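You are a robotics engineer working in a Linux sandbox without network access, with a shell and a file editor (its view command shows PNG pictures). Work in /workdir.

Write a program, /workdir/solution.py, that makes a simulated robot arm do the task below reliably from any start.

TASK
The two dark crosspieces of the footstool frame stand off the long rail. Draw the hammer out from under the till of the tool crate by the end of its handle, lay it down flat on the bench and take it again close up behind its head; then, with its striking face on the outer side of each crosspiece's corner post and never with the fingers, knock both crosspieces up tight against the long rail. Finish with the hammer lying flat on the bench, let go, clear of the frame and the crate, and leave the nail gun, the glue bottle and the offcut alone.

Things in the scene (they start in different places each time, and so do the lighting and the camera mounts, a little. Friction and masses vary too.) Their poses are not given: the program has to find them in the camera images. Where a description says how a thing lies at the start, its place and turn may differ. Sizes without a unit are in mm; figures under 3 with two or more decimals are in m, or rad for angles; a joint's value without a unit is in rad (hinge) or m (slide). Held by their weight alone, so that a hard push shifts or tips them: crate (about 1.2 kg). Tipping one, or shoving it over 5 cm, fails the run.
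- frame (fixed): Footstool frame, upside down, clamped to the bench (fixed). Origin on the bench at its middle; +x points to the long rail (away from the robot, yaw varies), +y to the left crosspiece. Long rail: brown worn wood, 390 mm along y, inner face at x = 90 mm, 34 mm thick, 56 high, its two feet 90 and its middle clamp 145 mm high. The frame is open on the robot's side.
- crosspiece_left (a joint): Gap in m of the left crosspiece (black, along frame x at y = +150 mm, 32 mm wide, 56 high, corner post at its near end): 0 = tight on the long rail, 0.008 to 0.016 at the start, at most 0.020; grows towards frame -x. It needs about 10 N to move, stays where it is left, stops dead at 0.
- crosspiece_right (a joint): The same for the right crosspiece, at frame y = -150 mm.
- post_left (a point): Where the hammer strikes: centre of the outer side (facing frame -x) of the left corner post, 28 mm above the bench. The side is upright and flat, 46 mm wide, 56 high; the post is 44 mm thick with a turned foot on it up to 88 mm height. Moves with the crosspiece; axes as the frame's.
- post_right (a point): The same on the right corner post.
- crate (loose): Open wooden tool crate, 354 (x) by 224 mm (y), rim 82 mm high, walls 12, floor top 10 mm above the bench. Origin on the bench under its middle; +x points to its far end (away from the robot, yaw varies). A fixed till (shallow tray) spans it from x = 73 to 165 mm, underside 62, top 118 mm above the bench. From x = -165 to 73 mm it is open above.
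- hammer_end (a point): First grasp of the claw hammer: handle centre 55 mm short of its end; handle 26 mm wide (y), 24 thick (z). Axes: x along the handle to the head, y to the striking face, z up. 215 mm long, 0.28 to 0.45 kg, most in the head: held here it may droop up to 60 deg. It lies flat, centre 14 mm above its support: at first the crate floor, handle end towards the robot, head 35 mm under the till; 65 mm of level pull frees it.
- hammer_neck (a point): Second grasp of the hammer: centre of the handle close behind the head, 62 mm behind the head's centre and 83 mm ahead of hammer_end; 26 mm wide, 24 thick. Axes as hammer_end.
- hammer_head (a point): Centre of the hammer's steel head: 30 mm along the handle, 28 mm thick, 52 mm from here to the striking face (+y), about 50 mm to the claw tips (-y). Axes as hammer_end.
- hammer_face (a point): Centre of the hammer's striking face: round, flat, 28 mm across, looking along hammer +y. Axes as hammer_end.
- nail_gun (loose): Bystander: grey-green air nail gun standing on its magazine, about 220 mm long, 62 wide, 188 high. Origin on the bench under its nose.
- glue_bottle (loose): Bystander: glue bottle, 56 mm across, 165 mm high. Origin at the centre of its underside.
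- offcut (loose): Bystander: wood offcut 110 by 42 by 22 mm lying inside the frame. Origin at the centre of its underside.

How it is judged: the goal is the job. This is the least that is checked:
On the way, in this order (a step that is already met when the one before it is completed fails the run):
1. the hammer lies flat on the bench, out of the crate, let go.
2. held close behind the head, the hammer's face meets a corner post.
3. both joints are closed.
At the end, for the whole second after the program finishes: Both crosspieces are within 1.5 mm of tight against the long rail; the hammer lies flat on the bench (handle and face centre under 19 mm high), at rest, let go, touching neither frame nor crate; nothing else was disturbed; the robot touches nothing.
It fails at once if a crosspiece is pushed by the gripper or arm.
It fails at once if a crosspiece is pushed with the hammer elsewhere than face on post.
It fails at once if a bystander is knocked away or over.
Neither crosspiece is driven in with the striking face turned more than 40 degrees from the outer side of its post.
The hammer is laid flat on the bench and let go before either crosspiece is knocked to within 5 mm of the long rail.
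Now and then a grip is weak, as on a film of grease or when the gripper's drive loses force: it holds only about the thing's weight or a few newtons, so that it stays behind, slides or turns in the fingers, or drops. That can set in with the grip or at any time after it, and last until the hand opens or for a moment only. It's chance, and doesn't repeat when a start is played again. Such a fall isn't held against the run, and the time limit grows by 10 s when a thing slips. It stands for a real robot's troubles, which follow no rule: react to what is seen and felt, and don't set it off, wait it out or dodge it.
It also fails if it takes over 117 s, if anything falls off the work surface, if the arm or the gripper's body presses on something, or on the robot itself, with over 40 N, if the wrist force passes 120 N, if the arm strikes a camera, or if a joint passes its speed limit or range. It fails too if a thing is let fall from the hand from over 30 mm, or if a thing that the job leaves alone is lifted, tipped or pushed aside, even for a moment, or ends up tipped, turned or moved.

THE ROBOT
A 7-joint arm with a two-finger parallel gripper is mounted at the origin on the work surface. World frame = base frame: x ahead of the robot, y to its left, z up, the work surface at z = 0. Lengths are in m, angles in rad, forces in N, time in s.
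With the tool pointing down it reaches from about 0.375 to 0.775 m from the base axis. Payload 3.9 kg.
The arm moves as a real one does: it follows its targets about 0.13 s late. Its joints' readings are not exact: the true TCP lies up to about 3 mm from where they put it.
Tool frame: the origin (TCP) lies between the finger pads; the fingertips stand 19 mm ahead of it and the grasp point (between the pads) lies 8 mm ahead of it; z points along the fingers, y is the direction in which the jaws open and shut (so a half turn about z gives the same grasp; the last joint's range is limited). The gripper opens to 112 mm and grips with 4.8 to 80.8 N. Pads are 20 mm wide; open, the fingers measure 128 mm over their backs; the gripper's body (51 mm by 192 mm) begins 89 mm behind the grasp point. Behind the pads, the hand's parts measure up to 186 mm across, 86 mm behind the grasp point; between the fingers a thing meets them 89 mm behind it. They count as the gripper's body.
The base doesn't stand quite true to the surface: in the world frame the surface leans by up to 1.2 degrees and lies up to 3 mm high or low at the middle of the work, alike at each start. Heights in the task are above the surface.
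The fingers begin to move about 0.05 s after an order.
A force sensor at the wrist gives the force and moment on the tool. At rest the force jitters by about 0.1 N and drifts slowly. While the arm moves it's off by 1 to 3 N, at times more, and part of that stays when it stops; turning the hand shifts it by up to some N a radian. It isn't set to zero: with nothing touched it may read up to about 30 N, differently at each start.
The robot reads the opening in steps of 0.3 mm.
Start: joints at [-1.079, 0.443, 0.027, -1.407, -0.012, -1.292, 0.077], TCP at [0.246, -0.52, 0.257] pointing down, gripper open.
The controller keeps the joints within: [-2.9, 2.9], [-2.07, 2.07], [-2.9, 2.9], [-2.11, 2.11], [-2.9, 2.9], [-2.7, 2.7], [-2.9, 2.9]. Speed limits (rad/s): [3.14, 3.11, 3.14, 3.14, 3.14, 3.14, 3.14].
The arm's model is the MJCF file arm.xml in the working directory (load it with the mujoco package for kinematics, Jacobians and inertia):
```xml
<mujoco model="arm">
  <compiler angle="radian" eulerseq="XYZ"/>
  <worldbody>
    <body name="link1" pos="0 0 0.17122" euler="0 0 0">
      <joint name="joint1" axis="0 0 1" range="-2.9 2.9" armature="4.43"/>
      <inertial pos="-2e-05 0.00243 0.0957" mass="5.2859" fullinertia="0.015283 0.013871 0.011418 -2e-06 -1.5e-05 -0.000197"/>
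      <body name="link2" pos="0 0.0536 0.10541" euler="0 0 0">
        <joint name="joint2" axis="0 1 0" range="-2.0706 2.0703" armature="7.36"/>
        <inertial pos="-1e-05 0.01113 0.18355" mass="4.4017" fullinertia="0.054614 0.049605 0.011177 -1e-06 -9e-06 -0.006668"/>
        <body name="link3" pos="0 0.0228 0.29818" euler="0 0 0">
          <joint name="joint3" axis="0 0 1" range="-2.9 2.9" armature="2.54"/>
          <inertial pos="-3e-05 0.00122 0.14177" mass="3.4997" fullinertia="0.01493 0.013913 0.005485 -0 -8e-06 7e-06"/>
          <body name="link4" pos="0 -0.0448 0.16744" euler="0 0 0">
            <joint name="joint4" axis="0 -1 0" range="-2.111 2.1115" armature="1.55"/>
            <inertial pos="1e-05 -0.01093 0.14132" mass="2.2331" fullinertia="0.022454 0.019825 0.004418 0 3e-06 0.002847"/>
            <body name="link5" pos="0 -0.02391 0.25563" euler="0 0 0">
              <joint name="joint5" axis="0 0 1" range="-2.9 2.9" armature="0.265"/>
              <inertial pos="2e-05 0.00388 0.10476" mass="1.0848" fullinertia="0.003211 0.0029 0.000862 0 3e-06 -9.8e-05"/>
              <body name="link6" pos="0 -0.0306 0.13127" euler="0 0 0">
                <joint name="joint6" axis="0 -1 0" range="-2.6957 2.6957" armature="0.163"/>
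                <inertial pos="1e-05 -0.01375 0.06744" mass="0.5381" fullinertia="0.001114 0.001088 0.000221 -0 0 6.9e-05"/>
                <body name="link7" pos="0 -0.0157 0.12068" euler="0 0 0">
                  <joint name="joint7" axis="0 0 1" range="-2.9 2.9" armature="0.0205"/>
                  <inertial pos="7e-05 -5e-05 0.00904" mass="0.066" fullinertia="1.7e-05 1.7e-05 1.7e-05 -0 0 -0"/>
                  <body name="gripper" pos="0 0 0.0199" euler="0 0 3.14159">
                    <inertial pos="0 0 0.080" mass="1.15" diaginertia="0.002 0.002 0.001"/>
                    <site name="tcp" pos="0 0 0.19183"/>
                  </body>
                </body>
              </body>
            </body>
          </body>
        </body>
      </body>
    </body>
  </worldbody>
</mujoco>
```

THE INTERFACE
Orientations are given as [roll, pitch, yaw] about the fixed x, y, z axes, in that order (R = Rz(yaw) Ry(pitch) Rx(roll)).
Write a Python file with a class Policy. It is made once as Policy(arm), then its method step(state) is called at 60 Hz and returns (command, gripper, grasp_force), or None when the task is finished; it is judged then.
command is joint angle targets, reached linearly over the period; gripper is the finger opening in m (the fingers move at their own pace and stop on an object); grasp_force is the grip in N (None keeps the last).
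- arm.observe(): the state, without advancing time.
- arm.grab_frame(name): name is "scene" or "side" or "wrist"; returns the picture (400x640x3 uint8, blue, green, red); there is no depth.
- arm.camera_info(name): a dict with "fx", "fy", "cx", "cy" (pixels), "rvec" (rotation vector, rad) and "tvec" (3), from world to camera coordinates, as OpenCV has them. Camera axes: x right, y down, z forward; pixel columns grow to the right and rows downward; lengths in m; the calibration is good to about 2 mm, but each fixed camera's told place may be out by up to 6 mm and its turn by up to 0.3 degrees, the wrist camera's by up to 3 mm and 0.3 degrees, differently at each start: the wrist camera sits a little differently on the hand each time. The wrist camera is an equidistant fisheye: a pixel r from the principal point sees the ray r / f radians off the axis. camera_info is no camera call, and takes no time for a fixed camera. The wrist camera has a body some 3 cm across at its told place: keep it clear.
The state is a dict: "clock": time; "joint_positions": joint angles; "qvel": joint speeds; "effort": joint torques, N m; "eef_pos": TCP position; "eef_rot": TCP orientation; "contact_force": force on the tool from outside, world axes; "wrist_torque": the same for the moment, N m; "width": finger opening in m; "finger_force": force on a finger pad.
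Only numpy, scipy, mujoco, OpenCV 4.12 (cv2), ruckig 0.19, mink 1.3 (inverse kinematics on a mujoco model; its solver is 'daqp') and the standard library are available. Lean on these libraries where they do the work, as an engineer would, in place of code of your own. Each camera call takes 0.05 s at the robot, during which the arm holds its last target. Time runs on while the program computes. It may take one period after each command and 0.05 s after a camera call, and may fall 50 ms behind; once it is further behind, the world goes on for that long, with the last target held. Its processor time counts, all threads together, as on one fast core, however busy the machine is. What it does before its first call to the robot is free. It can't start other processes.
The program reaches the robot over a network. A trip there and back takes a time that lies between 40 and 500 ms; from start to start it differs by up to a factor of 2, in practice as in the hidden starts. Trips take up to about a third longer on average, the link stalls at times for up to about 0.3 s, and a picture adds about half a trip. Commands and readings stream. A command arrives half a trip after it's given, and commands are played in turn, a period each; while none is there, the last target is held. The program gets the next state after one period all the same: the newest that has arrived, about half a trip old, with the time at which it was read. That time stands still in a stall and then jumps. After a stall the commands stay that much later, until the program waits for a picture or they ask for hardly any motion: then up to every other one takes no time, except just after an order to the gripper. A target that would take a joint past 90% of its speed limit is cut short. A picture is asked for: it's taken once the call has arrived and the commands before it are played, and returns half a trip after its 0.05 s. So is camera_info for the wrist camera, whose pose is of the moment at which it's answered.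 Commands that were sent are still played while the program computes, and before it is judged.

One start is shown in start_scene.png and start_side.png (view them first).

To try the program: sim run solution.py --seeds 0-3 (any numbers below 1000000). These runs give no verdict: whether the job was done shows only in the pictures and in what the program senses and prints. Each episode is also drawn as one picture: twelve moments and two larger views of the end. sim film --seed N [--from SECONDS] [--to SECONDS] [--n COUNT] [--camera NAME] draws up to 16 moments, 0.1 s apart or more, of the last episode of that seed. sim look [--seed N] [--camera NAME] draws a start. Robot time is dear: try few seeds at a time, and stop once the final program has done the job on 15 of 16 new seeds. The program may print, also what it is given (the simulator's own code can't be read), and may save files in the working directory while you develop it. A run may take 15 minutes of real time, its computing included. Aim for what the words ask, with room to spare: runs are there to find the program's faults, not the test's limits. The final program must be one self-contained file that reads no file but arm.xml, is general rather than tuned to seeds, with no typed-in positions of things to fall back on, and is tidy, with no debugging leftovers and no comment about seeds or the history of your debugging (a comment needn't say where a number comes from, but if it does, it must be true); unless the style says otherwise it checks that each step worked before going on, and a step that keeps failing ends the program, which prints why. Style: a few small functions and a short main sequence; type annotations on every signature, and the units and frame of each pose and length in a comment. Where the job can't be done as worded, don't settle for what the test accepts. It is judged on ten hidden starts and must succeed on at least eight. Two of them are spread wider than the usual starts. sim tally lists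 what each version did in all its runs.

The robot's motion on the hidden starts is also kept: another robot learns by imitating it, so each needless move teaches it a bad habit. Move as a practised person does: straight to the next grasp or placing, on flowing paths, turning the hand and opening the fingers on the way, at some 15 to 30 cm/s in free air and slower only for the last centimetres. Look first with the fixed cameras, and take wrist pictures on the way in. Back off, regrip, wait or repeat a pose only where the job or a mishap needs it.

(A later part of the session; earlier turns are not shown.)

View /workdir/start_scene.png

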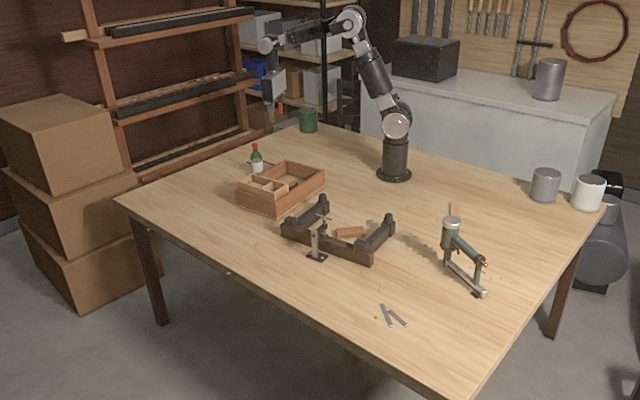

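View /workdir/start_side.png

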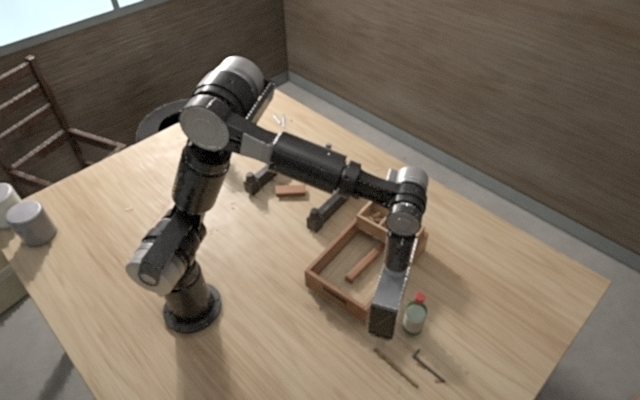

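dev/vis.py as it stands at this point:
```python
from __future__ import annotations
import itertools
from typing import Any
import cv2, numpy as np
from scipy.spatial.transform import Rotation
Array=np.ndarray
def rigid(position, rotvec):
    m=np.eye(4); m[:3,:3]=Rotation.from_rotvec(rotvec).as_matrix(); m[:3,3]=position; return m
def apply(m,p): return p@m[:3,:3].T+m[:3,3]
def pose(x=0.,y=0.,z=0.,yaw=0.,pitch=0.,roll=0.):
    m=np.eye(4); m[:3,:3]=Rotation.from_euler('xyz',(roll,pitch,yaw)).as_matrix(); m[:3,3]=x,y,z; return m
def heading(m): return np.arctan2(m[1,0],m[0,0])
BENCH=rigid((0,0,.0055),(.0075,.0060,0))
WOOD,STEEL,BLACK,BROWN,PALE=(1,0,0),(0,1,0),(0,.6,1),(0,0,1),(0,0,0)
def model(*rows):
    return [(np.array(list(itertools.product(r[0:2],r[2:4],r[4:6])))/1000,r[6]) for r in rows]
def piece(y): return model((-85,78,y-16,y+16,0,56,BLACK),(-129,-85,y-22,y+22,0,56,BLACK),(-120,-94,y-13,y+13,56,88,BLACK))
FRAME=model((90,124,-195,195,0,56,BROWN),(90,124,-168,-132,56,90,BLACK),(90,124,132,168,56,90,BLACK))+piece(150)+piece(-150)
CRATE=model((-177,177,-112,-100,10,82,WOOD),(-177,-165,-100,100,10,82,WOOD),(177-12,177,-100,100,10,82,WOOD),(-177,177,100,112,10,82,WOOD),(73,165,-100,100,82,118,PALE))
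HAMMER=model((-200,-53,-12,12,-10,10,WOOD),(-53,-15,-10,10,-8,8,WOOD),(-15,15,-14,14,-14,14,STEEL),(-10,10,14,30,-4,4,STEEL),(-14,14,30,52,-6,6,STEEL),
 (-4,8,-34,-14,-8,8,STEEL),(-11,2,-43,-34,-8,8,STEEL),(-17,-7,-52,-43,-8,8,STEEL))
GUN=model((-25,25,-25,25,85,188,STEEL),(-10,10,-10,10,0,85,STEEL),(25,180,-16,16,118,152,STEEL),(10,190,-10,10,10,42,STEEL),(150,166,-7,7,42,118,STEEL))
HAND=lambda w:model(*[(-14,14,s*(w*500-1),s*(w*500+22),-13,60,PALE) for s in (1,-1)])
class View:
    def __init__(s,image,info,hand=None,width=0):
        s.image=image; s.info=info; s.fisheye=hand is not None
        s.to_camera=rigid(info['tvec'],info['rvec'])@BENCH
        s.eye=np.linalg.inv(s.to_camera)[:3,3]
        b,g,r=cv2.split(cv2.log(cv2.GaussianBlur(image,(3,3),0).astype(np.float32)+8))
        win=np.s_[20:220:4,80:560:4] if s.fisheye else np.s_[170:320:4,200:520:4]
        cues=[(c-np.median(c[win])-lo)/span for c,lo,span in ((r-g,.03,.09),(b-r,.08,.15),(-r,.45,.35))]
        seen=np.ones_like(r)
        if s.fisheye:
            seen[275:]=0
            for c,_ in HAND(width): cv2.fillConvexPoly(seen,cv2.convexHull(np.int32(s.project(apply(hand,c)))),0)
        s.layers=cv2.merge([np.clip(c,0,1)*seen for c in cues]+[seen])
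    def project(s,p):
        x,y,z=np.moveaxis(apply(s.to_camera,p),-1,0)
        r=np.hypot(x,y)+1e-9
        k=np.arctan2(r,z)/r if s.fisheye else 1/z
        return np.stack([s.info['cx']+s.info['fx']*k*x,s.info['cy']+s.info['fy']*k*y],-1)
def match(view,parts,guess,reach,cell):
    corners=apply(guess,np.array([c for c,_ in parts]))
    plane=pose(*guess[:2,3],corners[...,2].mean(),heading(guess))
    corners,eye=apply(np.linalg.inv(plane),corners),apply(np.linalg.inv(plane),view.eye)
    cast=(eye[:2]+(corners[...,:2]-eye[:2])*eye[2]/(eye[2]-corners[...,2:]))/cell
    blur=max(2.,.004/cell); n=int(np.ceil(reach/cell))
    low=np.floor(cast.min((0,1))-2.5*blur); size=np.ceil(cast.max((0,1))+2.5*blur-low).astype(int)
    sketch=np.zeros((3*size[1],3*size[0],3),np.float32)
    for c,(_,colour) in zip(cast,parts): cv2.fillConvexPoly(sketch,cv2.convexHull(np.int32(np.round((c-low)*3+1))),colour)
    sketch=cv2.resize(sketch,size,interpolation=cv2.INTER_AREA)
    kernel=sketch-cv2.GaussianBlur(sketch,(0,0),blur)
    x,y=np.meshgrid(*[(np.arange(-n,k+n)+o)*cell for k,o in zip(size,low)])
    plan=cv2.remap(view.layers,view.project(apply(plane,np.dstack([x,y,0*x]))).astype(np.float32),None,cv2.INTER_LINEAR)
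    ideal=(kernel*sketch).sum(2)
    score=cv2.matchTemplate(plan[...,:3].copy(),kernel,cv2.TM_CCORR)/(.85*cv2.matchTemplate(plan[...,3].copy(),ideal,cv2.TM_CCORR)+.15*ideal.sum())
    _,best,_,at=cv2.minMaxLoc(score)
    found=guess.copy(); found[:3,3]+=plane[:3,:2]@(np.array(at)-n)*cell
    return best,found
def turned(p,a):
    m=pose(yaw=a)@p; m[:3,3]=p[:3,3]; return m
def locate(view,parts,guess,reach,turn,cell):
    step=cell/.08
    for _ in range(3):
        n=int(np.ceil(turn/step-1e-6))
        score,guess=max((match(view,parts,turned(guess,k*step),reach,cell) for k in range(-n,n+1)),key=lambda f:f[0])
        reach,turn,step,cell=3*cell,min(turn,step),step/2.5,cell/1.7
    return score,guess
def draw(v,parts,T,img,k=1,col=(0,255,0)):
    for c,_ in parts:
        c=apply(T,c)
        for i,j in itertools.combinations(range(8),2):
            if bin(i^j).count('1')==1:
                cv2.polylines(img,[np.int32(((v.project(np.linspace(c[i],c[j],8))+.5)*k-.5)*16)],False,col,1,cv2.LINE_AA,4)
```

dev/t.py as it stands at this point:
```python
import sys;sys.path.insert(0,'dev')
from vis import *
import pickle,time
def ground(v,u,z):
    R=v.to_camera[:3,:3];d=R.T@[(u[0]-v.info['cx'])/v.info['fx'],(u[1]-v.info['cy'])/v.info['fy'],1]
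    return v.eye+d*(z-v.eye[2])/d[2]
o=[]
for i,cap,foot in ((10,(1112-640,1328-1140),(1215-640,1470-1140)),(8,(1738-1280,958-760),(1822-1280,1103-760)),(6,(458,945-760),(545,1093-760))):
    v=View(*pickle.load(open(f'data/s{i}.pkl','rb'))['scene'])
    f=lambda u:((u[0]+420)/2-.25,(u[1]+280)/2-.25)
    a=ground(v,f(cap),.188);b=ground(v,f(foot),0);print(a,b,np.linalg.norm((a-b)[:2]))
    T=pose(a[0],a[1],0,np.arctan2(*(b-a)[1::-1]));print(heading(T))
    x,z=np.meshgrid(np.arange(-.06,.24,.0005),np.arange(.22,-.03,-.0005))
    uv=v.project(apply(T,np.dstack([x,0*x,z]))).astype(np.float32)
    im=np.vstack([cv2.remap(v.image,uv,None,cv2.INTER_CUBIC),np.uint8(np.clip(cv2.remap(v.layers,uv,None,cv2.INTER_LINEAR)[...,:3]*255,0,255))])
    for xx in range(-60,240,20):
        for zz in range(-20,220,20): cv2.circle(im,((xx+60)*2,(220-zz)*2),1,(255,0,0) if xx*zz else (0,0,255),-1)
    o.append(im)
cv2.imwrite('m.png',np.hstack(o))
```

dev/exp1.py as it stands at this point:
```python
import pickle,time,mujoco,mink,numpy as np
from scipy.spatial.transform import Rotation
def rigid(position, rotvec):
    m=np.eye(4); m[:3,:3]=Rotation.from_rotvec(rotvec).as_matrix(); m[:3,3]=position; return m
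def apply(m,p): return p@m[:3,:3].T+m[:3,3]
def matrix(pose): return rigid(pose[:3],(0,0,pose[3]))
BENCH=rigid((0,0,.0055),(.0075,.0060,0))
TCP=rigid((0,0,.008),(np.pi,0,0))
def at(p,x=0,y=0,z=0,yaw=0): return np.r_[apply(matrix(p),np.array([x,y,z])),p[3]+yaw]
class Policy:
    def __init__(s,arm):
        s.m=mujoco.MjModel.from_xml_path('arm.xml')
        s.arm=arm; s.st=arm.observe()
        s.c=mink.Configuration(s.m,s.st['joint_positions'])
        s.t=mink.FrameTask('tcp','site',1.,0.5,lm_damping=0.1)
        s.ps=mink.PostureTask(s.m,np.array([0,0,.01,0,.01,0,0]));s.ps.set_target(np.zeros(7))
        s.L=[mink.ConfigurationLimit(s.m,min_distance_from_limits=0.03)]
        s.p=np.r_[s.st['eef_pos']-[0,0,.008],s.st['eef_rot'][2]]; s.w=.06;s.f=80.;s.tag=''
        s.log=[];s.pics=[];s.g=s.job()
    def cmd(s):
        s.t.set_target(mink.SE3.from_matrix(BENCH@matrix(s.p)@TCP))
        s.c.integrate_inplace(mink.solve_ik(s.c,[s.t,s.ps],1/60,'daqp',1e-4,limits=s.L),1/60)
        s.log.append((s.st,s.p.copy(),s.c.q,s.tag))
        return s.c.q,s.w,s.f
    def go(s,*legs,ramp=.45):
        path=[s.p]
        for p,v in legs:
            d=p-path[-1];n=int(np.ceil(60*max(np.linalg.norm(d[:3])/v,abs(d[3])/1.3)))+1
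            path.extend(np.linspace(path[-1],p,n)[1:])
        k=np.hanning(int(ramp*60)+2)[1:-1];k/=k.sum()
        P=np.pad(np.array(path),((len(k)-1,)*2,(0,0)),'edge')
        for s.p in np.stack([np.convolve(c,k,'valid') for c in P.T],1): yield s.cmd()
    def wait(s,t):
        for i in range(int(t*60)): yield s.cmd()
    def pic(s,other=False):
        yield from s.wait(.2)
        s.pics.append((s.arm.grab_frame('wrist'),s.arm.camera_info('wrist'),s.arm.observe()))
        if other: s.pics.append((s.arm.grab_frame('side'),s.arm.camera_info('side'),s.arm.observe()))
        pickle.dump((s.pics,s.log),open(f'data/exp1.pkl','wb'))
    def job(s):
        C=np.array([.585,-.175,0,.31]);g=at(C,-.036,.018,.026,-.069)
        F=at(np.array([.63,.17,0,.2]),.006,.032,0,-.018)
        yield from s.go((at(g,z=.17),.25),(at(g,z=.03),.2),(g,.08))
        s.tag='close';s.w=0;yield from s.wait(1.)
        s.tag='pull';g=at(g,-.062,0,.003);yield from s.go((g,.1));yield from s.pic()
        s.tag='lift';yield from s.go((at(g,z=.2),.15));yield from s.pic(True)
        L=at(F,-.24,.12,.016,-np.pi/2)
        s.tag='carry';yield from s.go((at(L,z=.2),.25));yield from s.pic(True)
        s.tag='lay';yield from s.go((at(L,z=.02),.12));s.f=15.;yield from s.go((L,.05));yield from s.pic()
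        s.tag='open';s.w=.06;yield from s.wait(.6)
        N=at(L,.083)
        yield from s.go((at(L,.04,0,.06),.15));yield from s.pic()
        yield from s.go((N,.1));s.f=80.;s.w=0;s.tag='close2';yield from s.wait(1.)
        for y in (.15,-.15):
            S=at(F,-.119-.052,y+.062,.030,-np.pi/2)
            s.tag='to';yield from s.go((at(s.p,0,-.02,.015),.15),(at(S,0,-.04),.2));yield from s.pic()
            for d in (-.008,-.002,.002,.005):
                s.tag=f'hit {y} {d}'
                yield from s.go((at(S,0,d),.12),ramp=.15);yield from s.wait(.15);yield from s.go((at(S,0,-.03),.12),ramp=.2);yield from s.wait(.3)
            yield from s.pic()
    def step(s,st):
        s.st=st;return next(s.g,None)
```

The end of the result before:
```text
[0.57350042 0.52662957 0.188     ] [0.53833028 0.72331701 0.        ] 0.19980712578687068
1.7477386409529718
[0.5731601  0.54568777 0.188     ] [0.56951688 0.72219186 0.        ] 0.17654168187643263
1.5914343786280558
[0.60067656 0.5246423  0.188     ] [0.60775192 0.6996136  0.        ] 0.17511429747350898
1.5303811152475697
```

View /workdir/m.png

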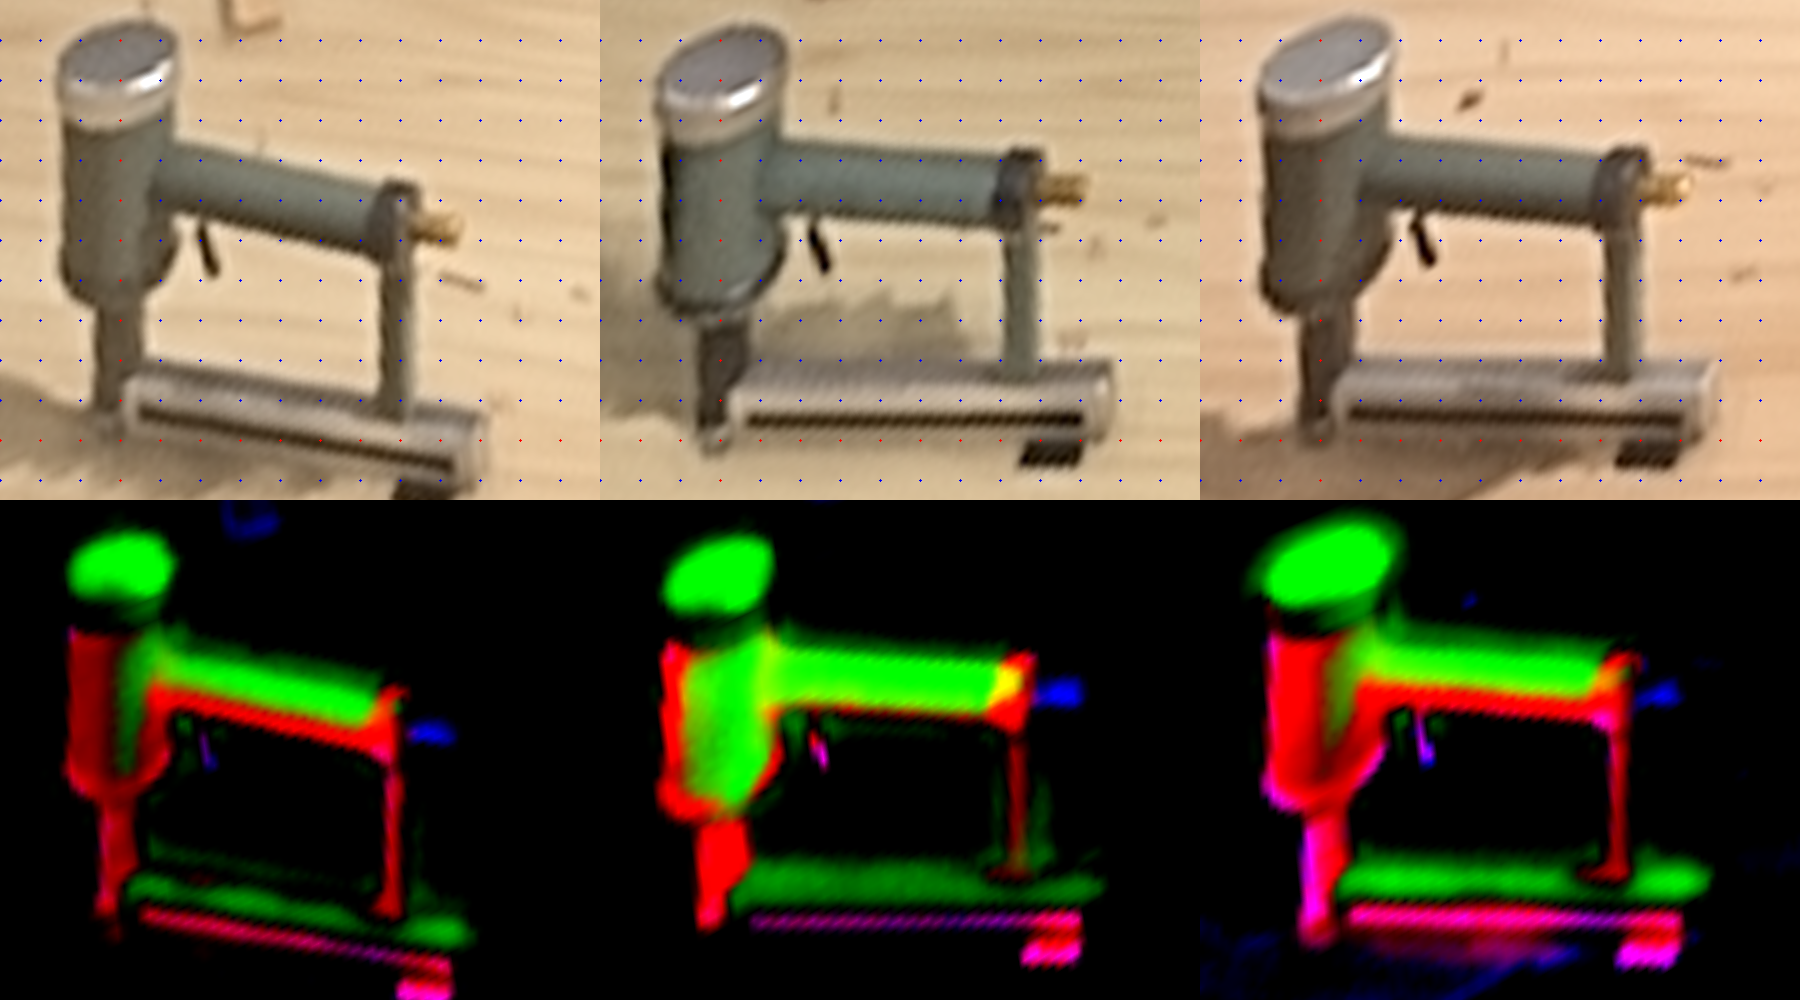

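```bash
cd /workdir; python - <<'E'
s=open('dev/vis.py').read()
a=s.index('GUN=');b=s.index('HAND=')
s=s[:a]+"GREY=(0,.7,.7)\nGUN=model((-22,22,-22,22,80,170,GREY),(-22,22,-22,22,178,188,STEEL),(-9,9,-9,9,0,80,BROWN),(22,160,-10,10,116,142,GREY),(10,190,-9,9,10,38,GREY),(145,160,-5,5,38,116,GREY))\n"+s[b:]
s=s.replace("blur=max(2.,.004/cell)","blur=max(2.,6*np.linalg.norm(eye)/view.info['fx']/cell)")
open('dev/vis.py','w').write(s)
E
cat > dev/t.py <<'E'
import sys;sys.path.insert(0,'dev')
from vis import *
import pickle,time,glob
cv2.setNumThreads(1)
o=[]
for i in range(14):
    d=pickle.load(open(f'data/s{i}.pkl','rb'));t=time.process_time();v=View(*d['scene'])
    img=cv2.resize(v.image,None,fx=2,fy=2,interpolation=cv2.INTER_CUBIC);r=[]
    for m,g,reach,turn in ((FRAME,pose(.6,0),.4,.8),(CRATE,pose(.55,0),.5,.8),(GUN,None,.25,3.14)):
        if g is None: g=r[0]@pose(0,.4)
        s,T=locate(v,m,g,reach,turn,.012);draw(v,m,T,img,2);r.append(T)
        print('%.2f (%.3f %.3f %.2f) t%.2f'%(s,*T[:2,3],heading(T),time.process_time()-t),end=' | ');t=time.process_time()
    for T in r[1:]:
        X=np.linalg.inv(r[0])@T;print('%.3f %.3f %.2f'%(*X[:2,3],heading(X)),end=' | ')
    print()
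    o.append(img[280:660,420:1060])
o.append(o[0]*0)
cv2.imwrite('m.png',np.vstack([np.hstack(o[i*3:i*3+3]) for i in range(5)]))
sc,p,l=pickle.load(open(glob.glob('data/survey*')[0],'rb'))
p+=pickle.load(open('data/exp1.pkl','rb'))[0]
def V(i):
    im,ci,st=p[i];T=np.eye(4);T[:3,:3]=Rotation.from_euler('xyz',st['eef_rot']).as_matrix();T[:3,3]=st['eef_pos']
    h=np.linalg.inv(BENCH)@T@np.linalg.inv(rigid((0,0,.008),(np.pi,0,0)))
    return View(im,ci,h,st['width']),h
C=pose(.588,-.178,0,.34);F=pose(.623,.207,0,.18);o=[];o2=[]
for i in (0,1,2,3,4,5,7,9,10,11,12,13):
    v,h=V(i);img=v.image.copy();jobs=[]
    if i<2: jobs=[(CRATE,C,.03,.08,.005),(HAMMER[:2],C@pose(.108,0,.024),.05,.3,.004)]
    if i in(2,3,7): jobs=[(FRAME,F,.03,.06,.005)]
    if i in(4,5,7,9): jobs+=[(HAMMER,h@pose(.145,0,-.002),.03,.1,.003)]
    if i==10: jobs=[(HAMMER,pose(*h[:2,3],.014,heading(h))@pose(.1,roll=r),.04,.2,.004) for r in(0,np.pi)]
    if i>10: jobs=[(HAMMER,h@pose(.062,0,-.002,roll=r),.03,.1,.003) for r in(0,np.pi)]+[(piece(0),F@pose(0,.15 if i<13 else -.15),.025,0,.003)]
    for m,g,*a in jobs:
        t=time.process_time();s,T=locate(v,m,g,*a);draw(v,m,T,img);X=np.linalg.inv(g)@T
        print(i,'%.2f'%s,(X[:3,3]*1e3).round(1),'%.3f t%.2f'%(heading(X),time.process_time()-t))
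    o.append(img[:300]);o2.append(np.uint8(np.clip(v.layers[:300,:,:3]*200+50*v.layers[:300,:,3:],0,255)))
cv2.imwrite('m2.png',np.vstack([np.hstack(x[i*3:i*3+3]) for i in range(4) for x in(o,o2)]))
E
python dev/t.py
```

View /workdir/m.png

View /workdir/m2.png

```text
0.50 (0.617 0.161 0.32) t0.18 | 0.60 (0.473 -0.270 -0.13) t0.16 | 0.57 (0.543 0.496 0.95) t0.18 | -0.274 -0.363 -0.45 | 0.037 0.341 0.62 | 
0.38 (0.627 0.207 0.19) t0.16 | 0.60 (0.586 -0.180 0.35) t0.15 | 0.35 (0.570 0.535 0.90) t0.18 | -0.112 -0.373 0.16 | 0.005 0.333 0.71 | 
0.53 (0.621 0.168 0.23) t0.16 | 0.65 (0.510 -0.235 0.02) t0.16 | 0.50 (0.567 0.543 1.24) t0.18 | -0.202 -0.366 -0.21 | 0.034 0.377 1.00 | 
0.55 (0.679 0.199 0.09) t0.16 | 0.63 (0.510 -0.180 0.02) t0.15 | 0.62 (0.611 0.533 0.79) t0.19 | -0.202 -0.362 -0.07 | -0.037 0.339 0.70 | 
0.50 (0.660 0.167 0.09) t0.16 | 0.75 (0.484 -0.353 -0.15) t0.17 | 0.60 (0.561 0.564 0.73) t0.18 | -0.221 -0.502 -0.24 | -0.063 0.404 0.64 | 
0.38 (0.679 0.182 -0.04) t0.17 | 0.61 (0.569 -0.204 0.13) t0.17 | 0.32 (0.606 0.573 1.28) t0.21 | -0.097 -0.390 0.16 | -0.088 0.388 1.32 | 
0.46 (0.682 0.240 0.13) t0.17 | 0.63 (0.485 -0.228 0.02) t0.18 | 0.46 (0.591 0.523 1.40) t0.20 | -0.254 -0.439 -0.10 | -0.055 0.293 1.27 | 
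0.43 (0.643 0.039 0.00) t0.17 | 0.56 (0.579 -0.335 -0.05) t0.18 | 0.42 (0.537 0.467 1.15) t0.19 | -0.064 -0.374 -0.05 | -0.106 0.428 1.15 | 
0.52 (0.636 0.217 0.15) t0.16 | 0.60 (0.561 -0.236 0.13) t0.17 | 0.40 (0.570 0.544 -2.81) t0.19 | -0.141 -0.437 -0.02 | -0.016 0.333 -2.96 | 
0.38 (0.616 0.096 0.04) t0.17 | 0.63 (0.531 -0.387 -0.26) t0.16 | 0.32 (0.565 0.505 1.32) t0.17 | -0.102 -0.479 -0.30 | -0.036 0.411 1.28 | 
0.35 (0.656 0.052 -0.19) t0.14 | 0.58 (0.500 -0.346 0.05) t0.16 | 0.30 (0.563 0.524 1.40) t0.18 | -0.080 -0.420 0.24 | -0.179 0.446 1.59 | 
0.51 (0.604 0.216 0.09) t0.16 | 0.61 (0.523 -0.291 -0.01) t0.16 | 0.46 (0.557 0.448 1.12) t0.20 | -0.126 -0.497 -0.10 | -0.026 0.235 1.03 | 
0.56 (0.715 0.132 -0.06) t0.18 | 0.67 (0.559 -0.223 -0.06) t0.18 | 0.44 (0.582 0.499 0.52) t0.17 | -0.135 -0.363 0.00 | -0.155 0.359 0.58 | 
0.45 (0.595 0.237 0.00) t0.16 | 0.63 (0.500 -0.380 -0.23) t0.16 | 0.49 (0.492 0.505 1.22) t0.19 | -0.095 -0.617 -0.23 | -0.103 0.268 1.22 | 
0 0.62 [-2.9 -3.2  0. ] -0.005 t0.19
0 0.74 [-4.4  6.1  0. ] -0.128 t0.09
1 0.54 [ 5.  -3.3  0. ] -0.015 t0.21
1 0.77 [-2.3  7.3  0. ] -0.112 t0.10
2 0.51 [10.  -6.2  0. ] 0.015 t0.26
3 0.49 [10.9 -5.   0. ] 0.000 t0.31
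4 0.64 [ 5.9 -1.5 -0. ] -0.007 t0.21
5 0.65 [ 4.2 -1.8  0. ] -0.006 t0.21
7 0.53 [ 0.4 -3.   0. ] 0.015 t0.27
7 0.70 [ 2.9 -2.1  0. ] -0.010 t0.20
9 0.67 [ 4. -1. -0.] -0.003 t0.21
10 0.73 [2.3 1.  0. ] 0.004 t0.16
10 0.64 [ 2.3 -1.   0. ] -0.004 t0.16
11 0.56 [-3.  -0.7 -0. ] -0.036 t0.22
11 0.44 [-3.8  0.7  0. ] 0.012 t0.21
11 0.37 [24.3 -1.   0. ] 0.000 t0.03
12 0.57 [-3.  -0.7  0. ] -0.024 t0.20
12 0.45 [-4.8  0.7 -0. ] 0.012 t0.19
12 0.35 [37.9 -3.   0. ] 0.000 t0.02
13 0.59 [-3.  -0.7 -0. ] -0.024 t0.20
13 0.48 [-3.8  0.7  0. ] 0.012 t0.20
13 0.41 [ 4.8 -5.6  0. ] 0.000 t0.03
```

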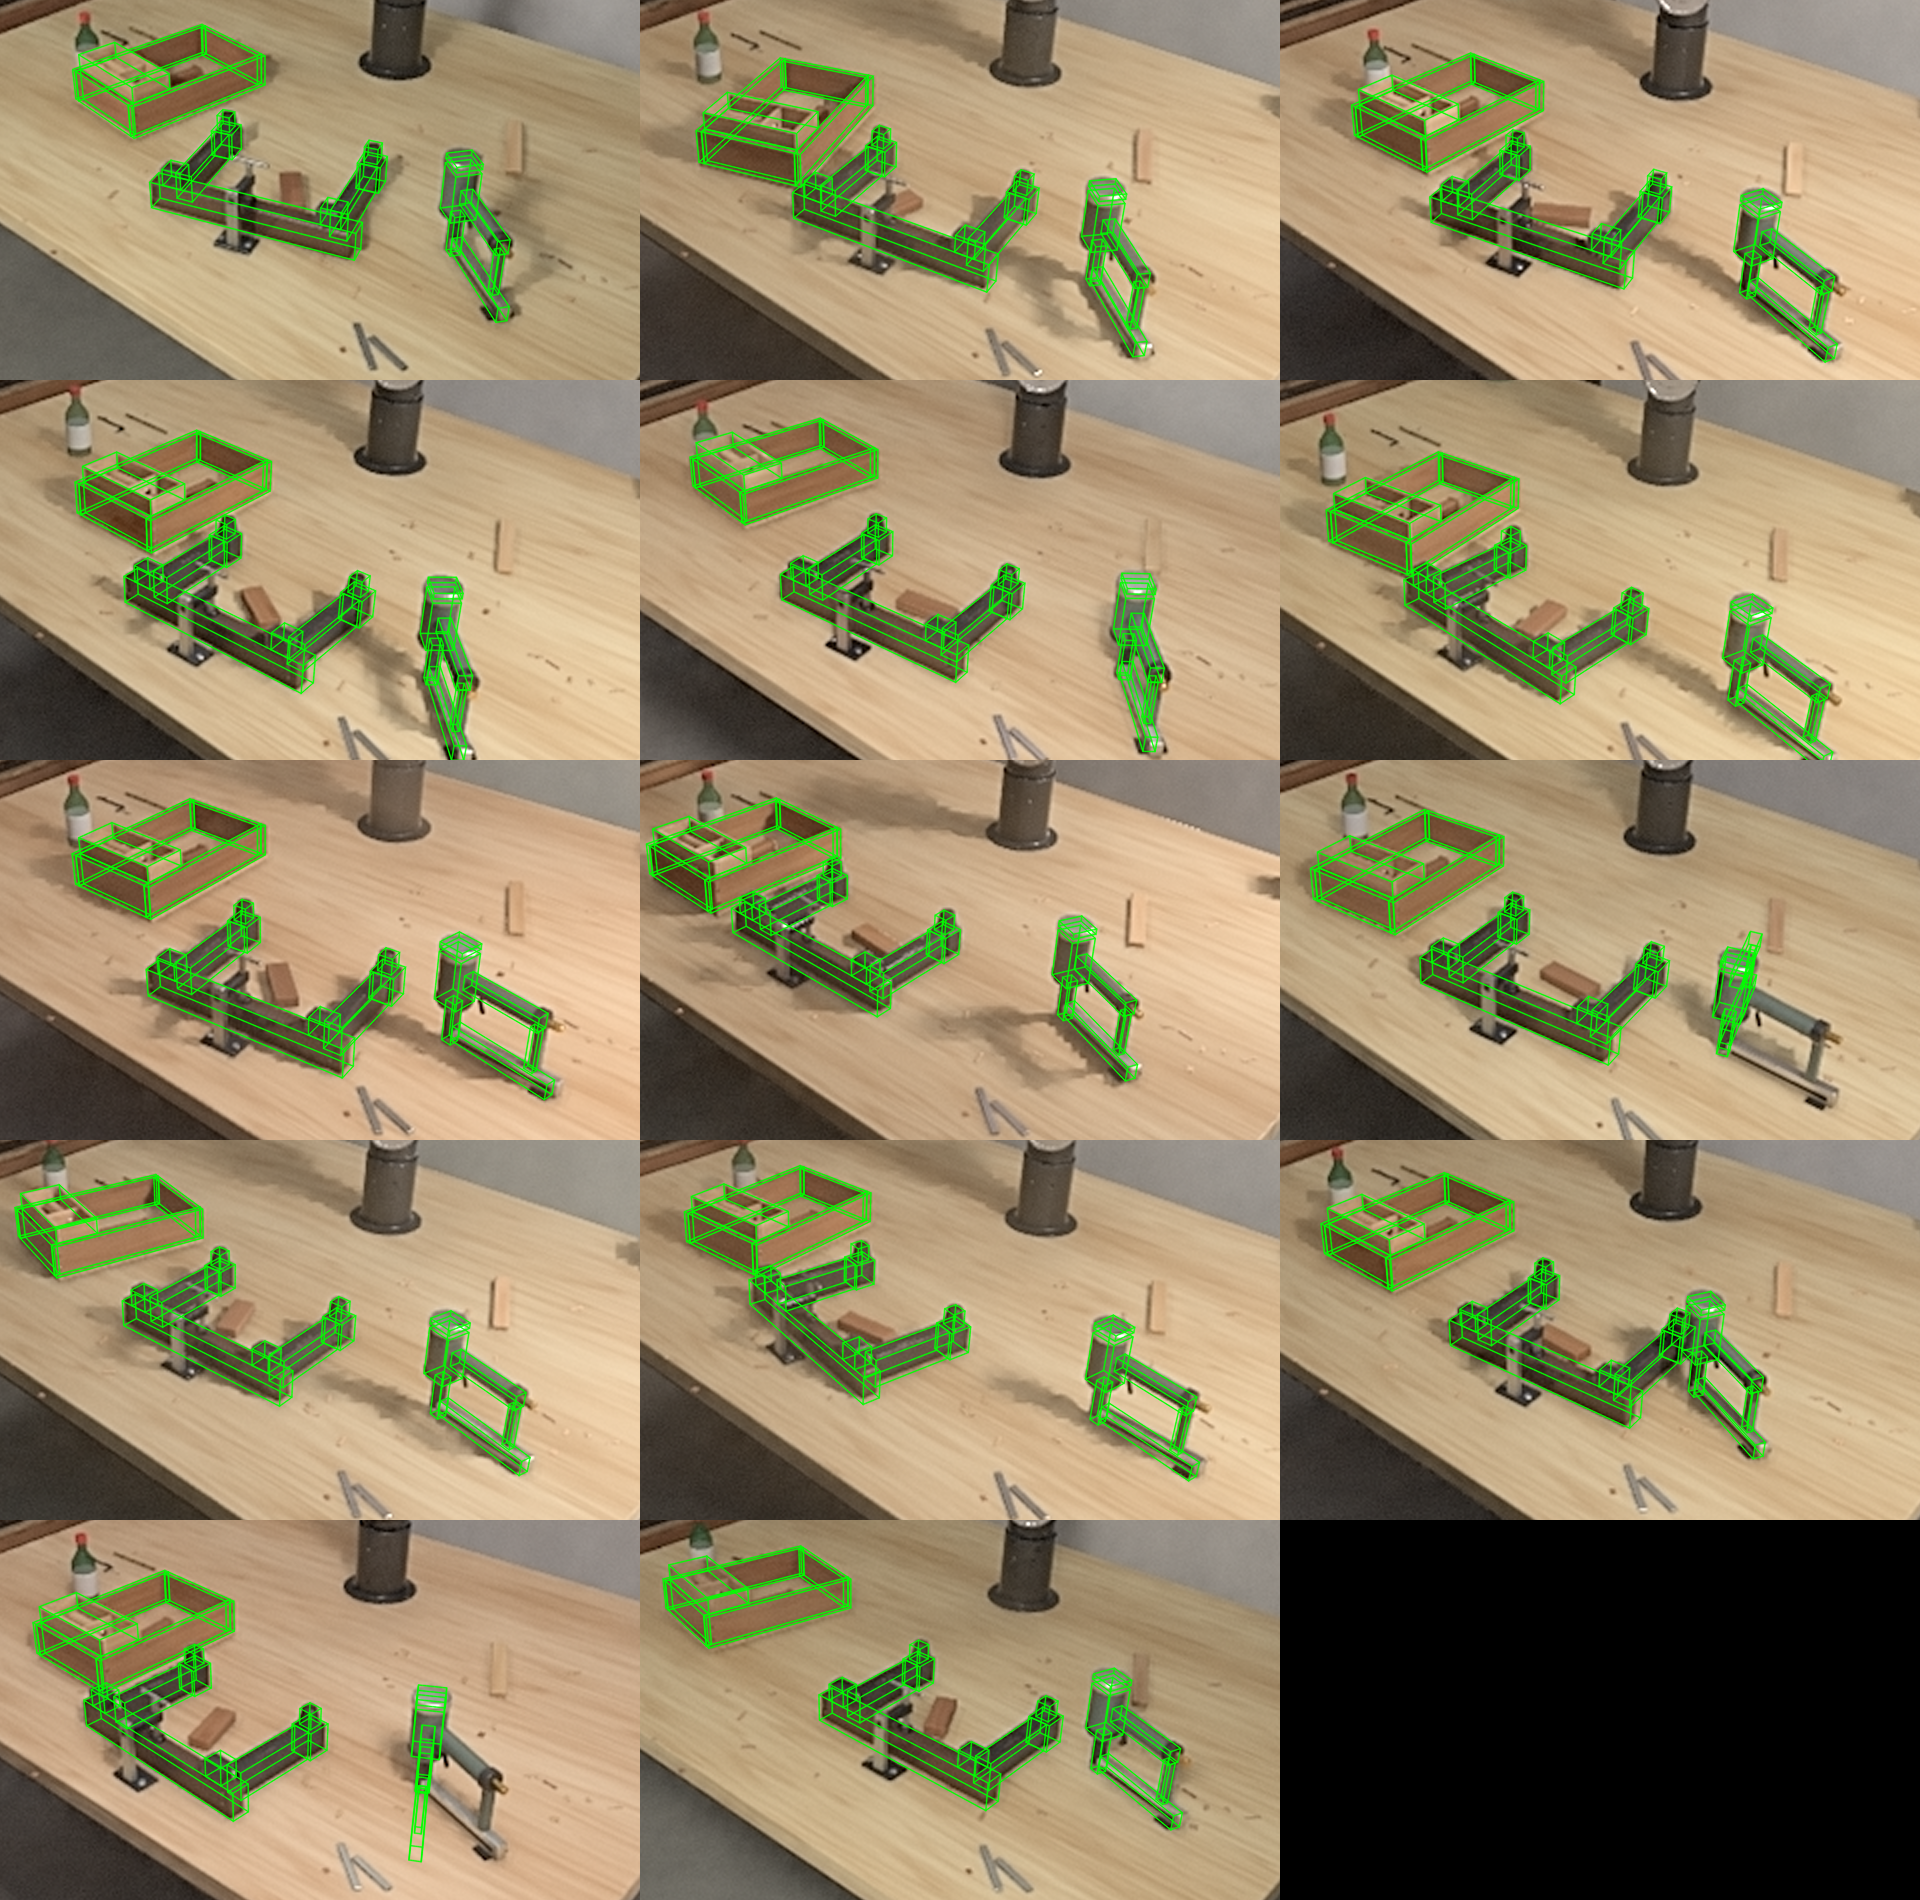

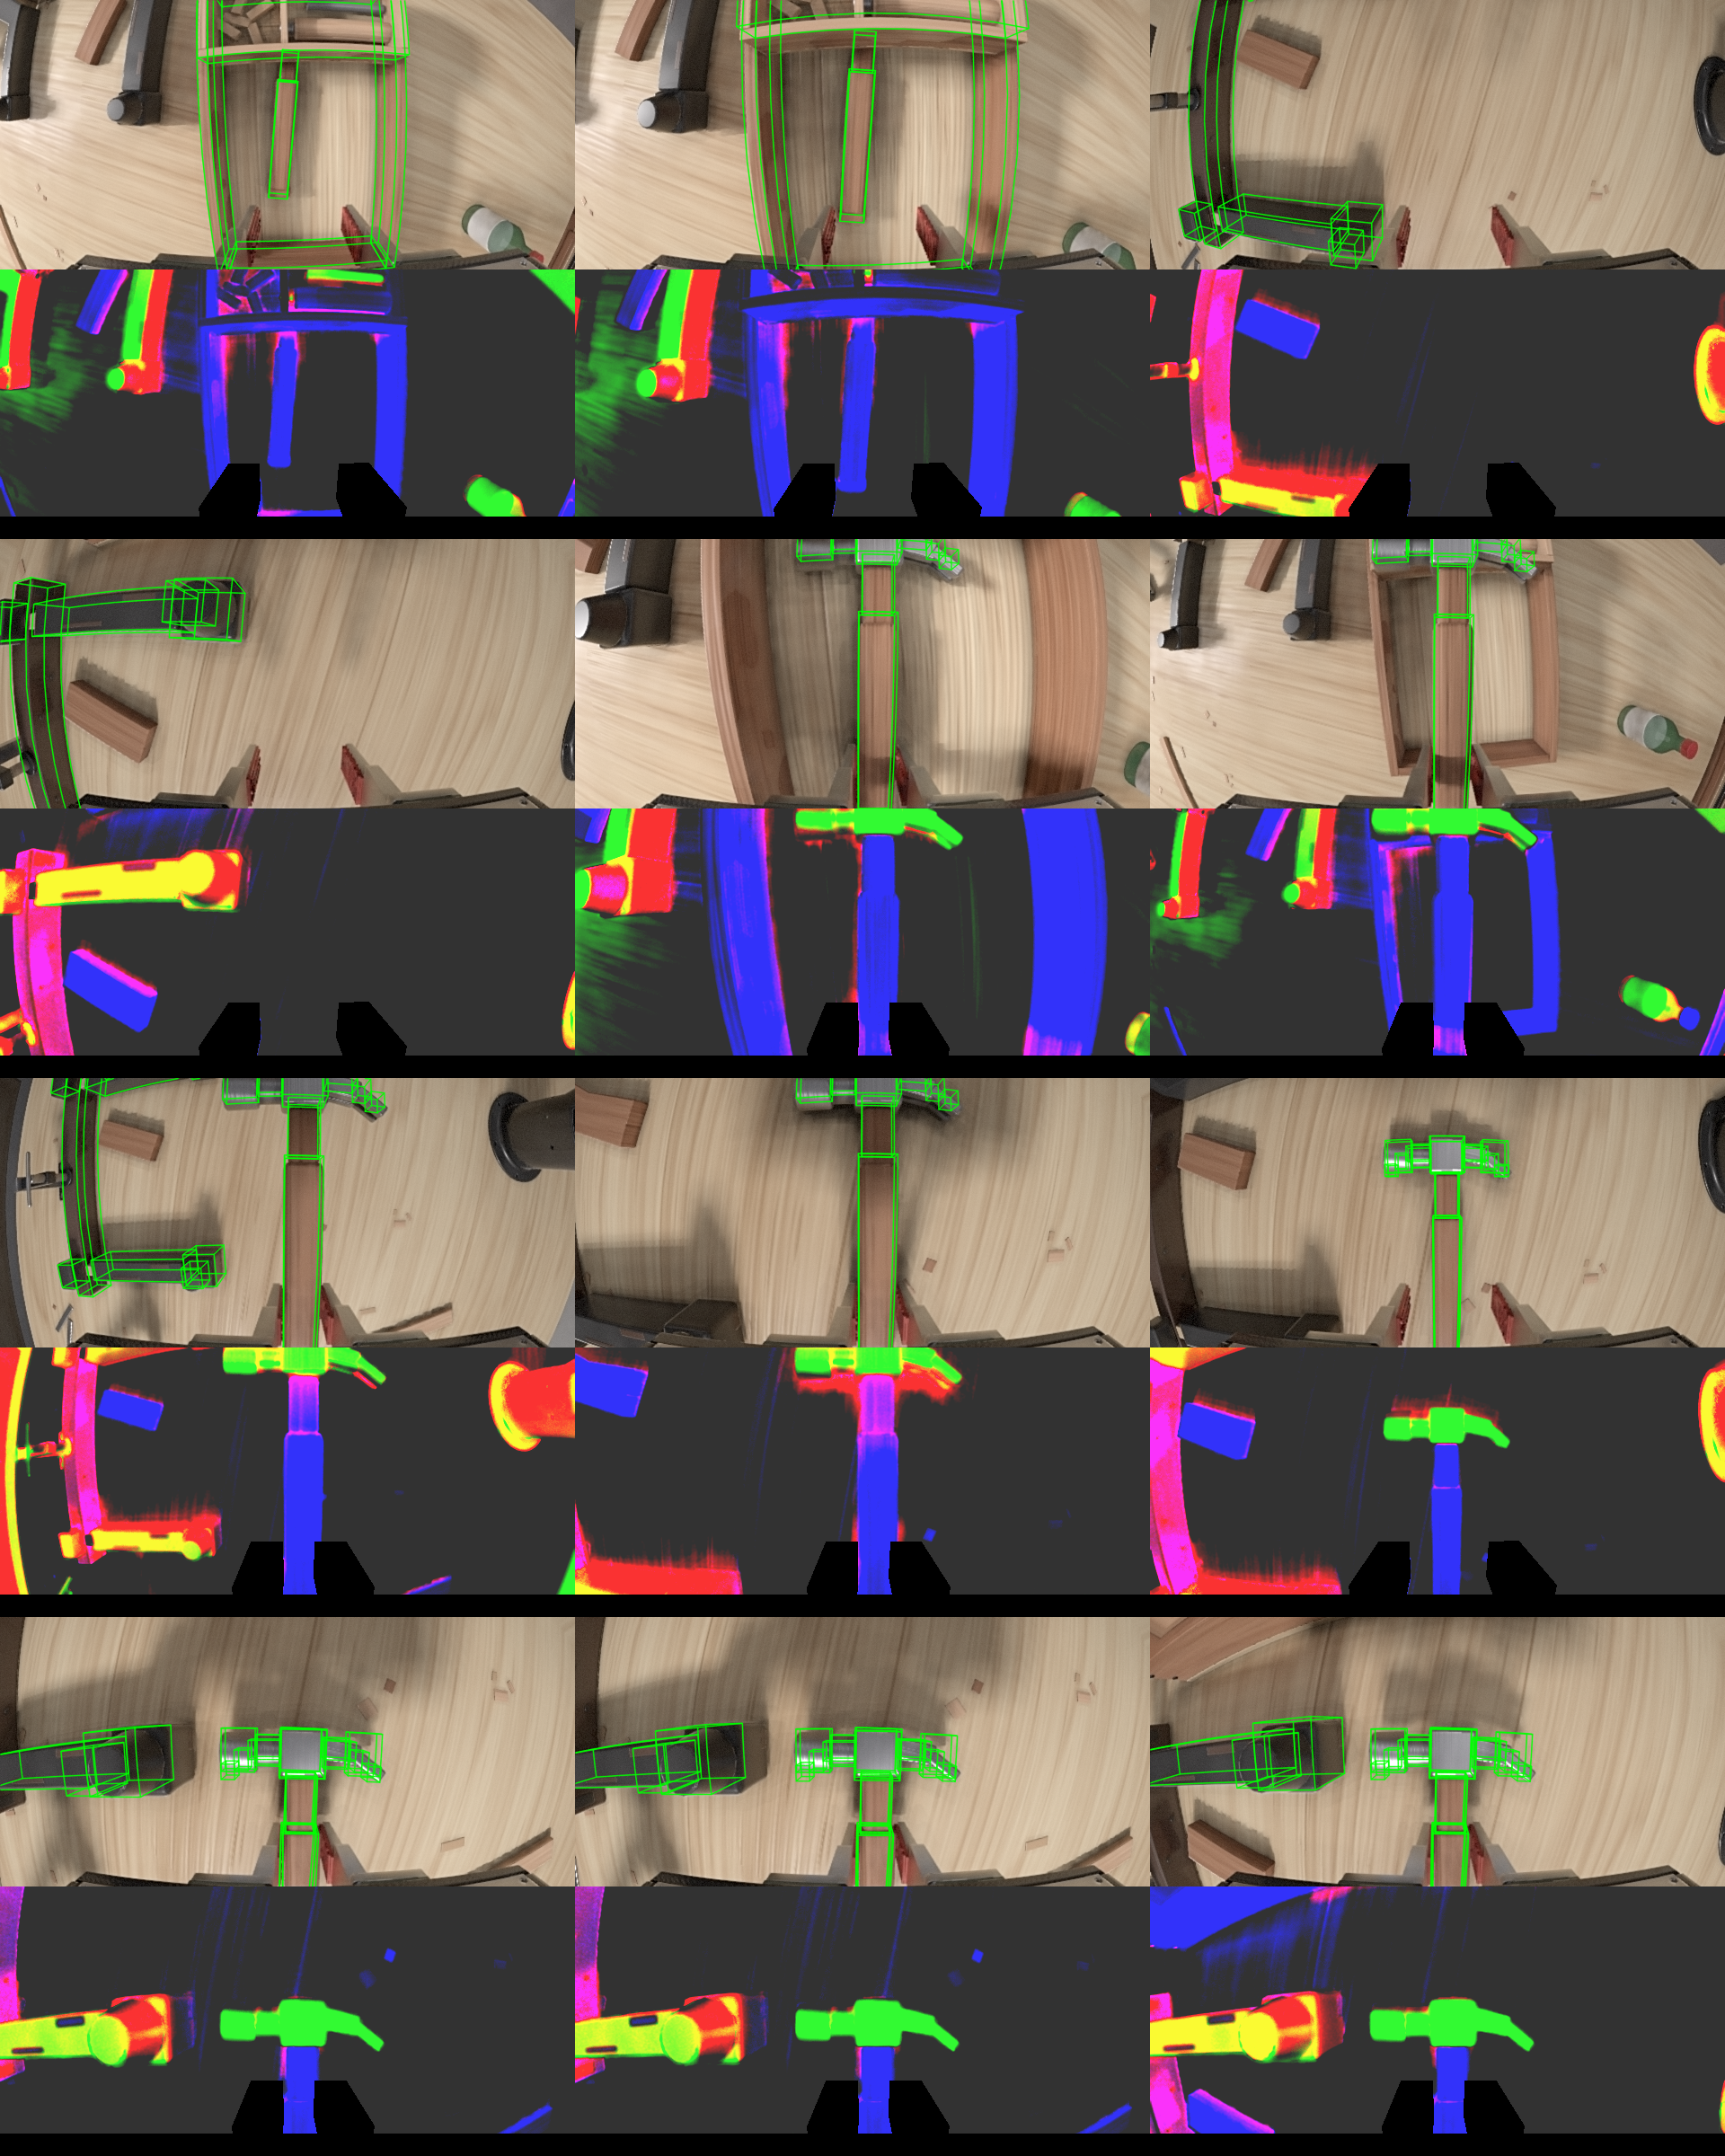

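```bash
cd /workdir; python - <<'E'
s=open('dev/vis.py').read()
a=s.index('def piece');b=s.index('HAMMER=')
s=s[:a]+'''SIDE,TOP=(0,0,.7),(0,.8,.8)
def piece(y): return model((-85,78,y-16,y+16,0,56,SIDE),(-129,-85,y-22,y+22,0,56,(0,0,.4)),(-85,78,y-16,y+16,56,56,TOP),(-129,-85,y-22,y+22,56,56,(0,.5,1)),(-121,-93,y-14,y+14,56,80,(0,.3,1)),(-118,-96,y-11,y+11,88,88,TOP))
FRAME=model((90,124,-195,195,0,56,BROWN),(90,124,-168,-132,56,90,BLACK),(90,124,132,168,56,90,BLACK))+piece(150)+piece(-150)
CRATE=model((-177,177,-112,-100,10,82,WOOD),(-177,-165,-100,100,10,82,WOOD),(177-12,177,-100,100,10,82,WOOD),(-177,177,100,112,10,82,WOOD),(73,165,-100,100,82,118,(.3,0,0)))
'''+s[b:]
s=s.replace("(-r,.45,.35)","(-r,.55,.35)")
s=s.replace("return best,found","return best,found,best*np.sqrt(ideal.sum())").replace("score,guess=max(","score,guess,_=max(").replace("key=lambda f:f[0]","key=lambda f:f[2]")
open('dev/vis.py','w').write(s)
E
python dev/t.py
```

```text
0.45 (0.623 0.168 0.32) t0.47 | 0.65 (0.469 -0.271 -0.11) t0.37 | 0.50 (0.538 0.495 0.92) t0.47 | -0.286 -0.367 -0.44 | 0.023 0.337 0.60 | 
0.31 (0.623 0.205 0.19) t0.42 | 0.68 (0.590 -0.179 0.35) t0.37 | 0.28 (0.574 0.537 0.90) t0.42 | -0.104 -0.371 0.16 | 0.014 0.335 0.71 | 
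0.54 (0.622 0.173 0.21) t0.42 | 0.71 (0.514 -0.235 0.02) t0.35 | 0.45 (0.562 0.542 1.22) t0.43 | -0.191 -0.377 -0.19 | 0.018 0.373 1.01 | 
0.56 (0.678 0.203 0.09) t0.41 | 0.70 (0.510 -0.180 0.02) t0.38 | 0.56 (0.612 0.532 0.80) t0.45 | -0.202 -0.366 -0.07 | -0.036 0.333 0.71 | 
0.48 (0.659 0.171 0.11) t0.39 | 0.78 (0.489 -0.350 -0.15) t0.40 | 0.54 (0.558 0.564 0.73) t0.49 | -0.228 -0.498 -0.26 | -0.056 0.402 0.61 | 
0.33 (0.674 0.185 -0.06) t0.39 | 0.69 (0.569 -0.204 0.13) t0.37 | 0.24 (0.605 0.571 1.34) t0.45 | -0.082 -0.394 0.19 | -0.092 0.381 1.40 | 
0.45 (0.680 0.243 0.13) t0.37 | 0.69 (0.483 -0.230 0.00) t0.38 | 0.39 (0.592 0.526 1.40) t0.47 | -0.255 -0.444 -0.13 | -0.052 0.292 1.27 | 
0.42 (0.636 0.041 0.00) t0.39 | 0.62 (0.579 -0.335 -0.05) t0.37 | 0.33 (0.532 0.463 1.13) t0.44 | -0.057 -0.376 -0.05 | -0.104 0.422 1.13 | 
0.53 (0.638 0.217 0.13) t0.40 | 0.69 (0.561 -0.236 0.13) t0.39 | 0.34 (0.572 0.546 1.51) t0.50 | -0.133 -0.440 0.00 | -0.024 0.335 1.39 | 
0.34 (0.608 0.096 0.05) t0.40 | 0.70 (0.531 -0.387 -0.28) t0.41 | 0.25 (0.562 0.503 1.31) t0.45 | -0.100 -0.478 -0.32 | -0.027 0.409 1.27 | 
0.25 (0.651 0.052 -0.21) t0.39 | 0.65 (0.502 -0.343 0.06) t0.41 | 0.22 (0.566 0.526 1.44) t0.49 | -0.063 -0.418 0.27 | -0.182 0.445 1.65 | 
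0.53 (0.603 0.219 0.09) t0.43 | 0.70 (0.523 -0.291 -0.01) t0.39 | 0.41 (0.557 0.445 1.13) t0.47 | -0.126 -0.500 -0.10 | -0.026 0.229 1.04 | 
0.55 (0.719 0.135 -0.07) t0.39 | 0.72 (0.557 -0.223 -0.06) t0.37 | 0.43 (0.586 0.501 1.17) t0.45 | -0.137 -0.368 0.01 | -0.157 0.357 1.24 | 
0.41 (0.596 0.242 0.00) t0.38 | 0.69 (0.504 -0.381 -0.23) t0.38 | 0.42 (0.490 0.503 1.22) t0.45 | -0.092 -0.623 -0.23 | -0.106 0.261 1.22 | 
0 0.65 [-5.  -3.3  0. ] -0.005 t0.42
0 0.74 [-4.4  6.1  0. ] -0.128 t0.21
1 0.53 [-8.8 -3.3  0. ] -0.015 t0.49
1 0.77 [-2.3  7.3  0. ] -0.112 t0.23
2 0.53 [ 8.3 -3.3  0. ] 0.005 t0.53
3 0.56 [ 3.3 -3.8  0. ] 0.000 t0.57
4 0.64 [ 5.9 -1.5 -0. ] -0.007 t0.37
5 0.65 [ 4.2 -1.8  0. ] -0.006 t0.37
7 0.53 [ 0.8 -2.   0. ] 0.010 t0.52
7 0.70 [ 2.9 -2.1  0. ] -0.010 t0.41
9 0.67 [ 4. -1. -0.] -0.003 t0.41
10 0.73 [2.3 1.  0. ] 0.004 t0.32
10 0.64 [ 2.3 -1.   0. ] -0.004 t0.31
11 0.56 [-3.  -0.7 -0. ] -0.036 t0.36
11 0.44 [-3.8  0.7  0. ] 0.012 t0.40
11 0.49 [ 0.7 -0.7  0. ] 0.000 t0.06
12 0.57 [-3.  -0.7  0. ] -0.036 t0.38
12 0.45 [-4.8  0.7 -0. ] 0.012 t0.42
12 0.49 [13.2 -2.   0. ] 0.000 t0.06
13 0.59 [-3.  -0.7 -0. ] -0.024 t0.44
13 0.48 [-3.8  0.7  0. ] 0.012 t0.40
13 0.54 [ 0. -3.  0.] 0.000 t0.06
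```

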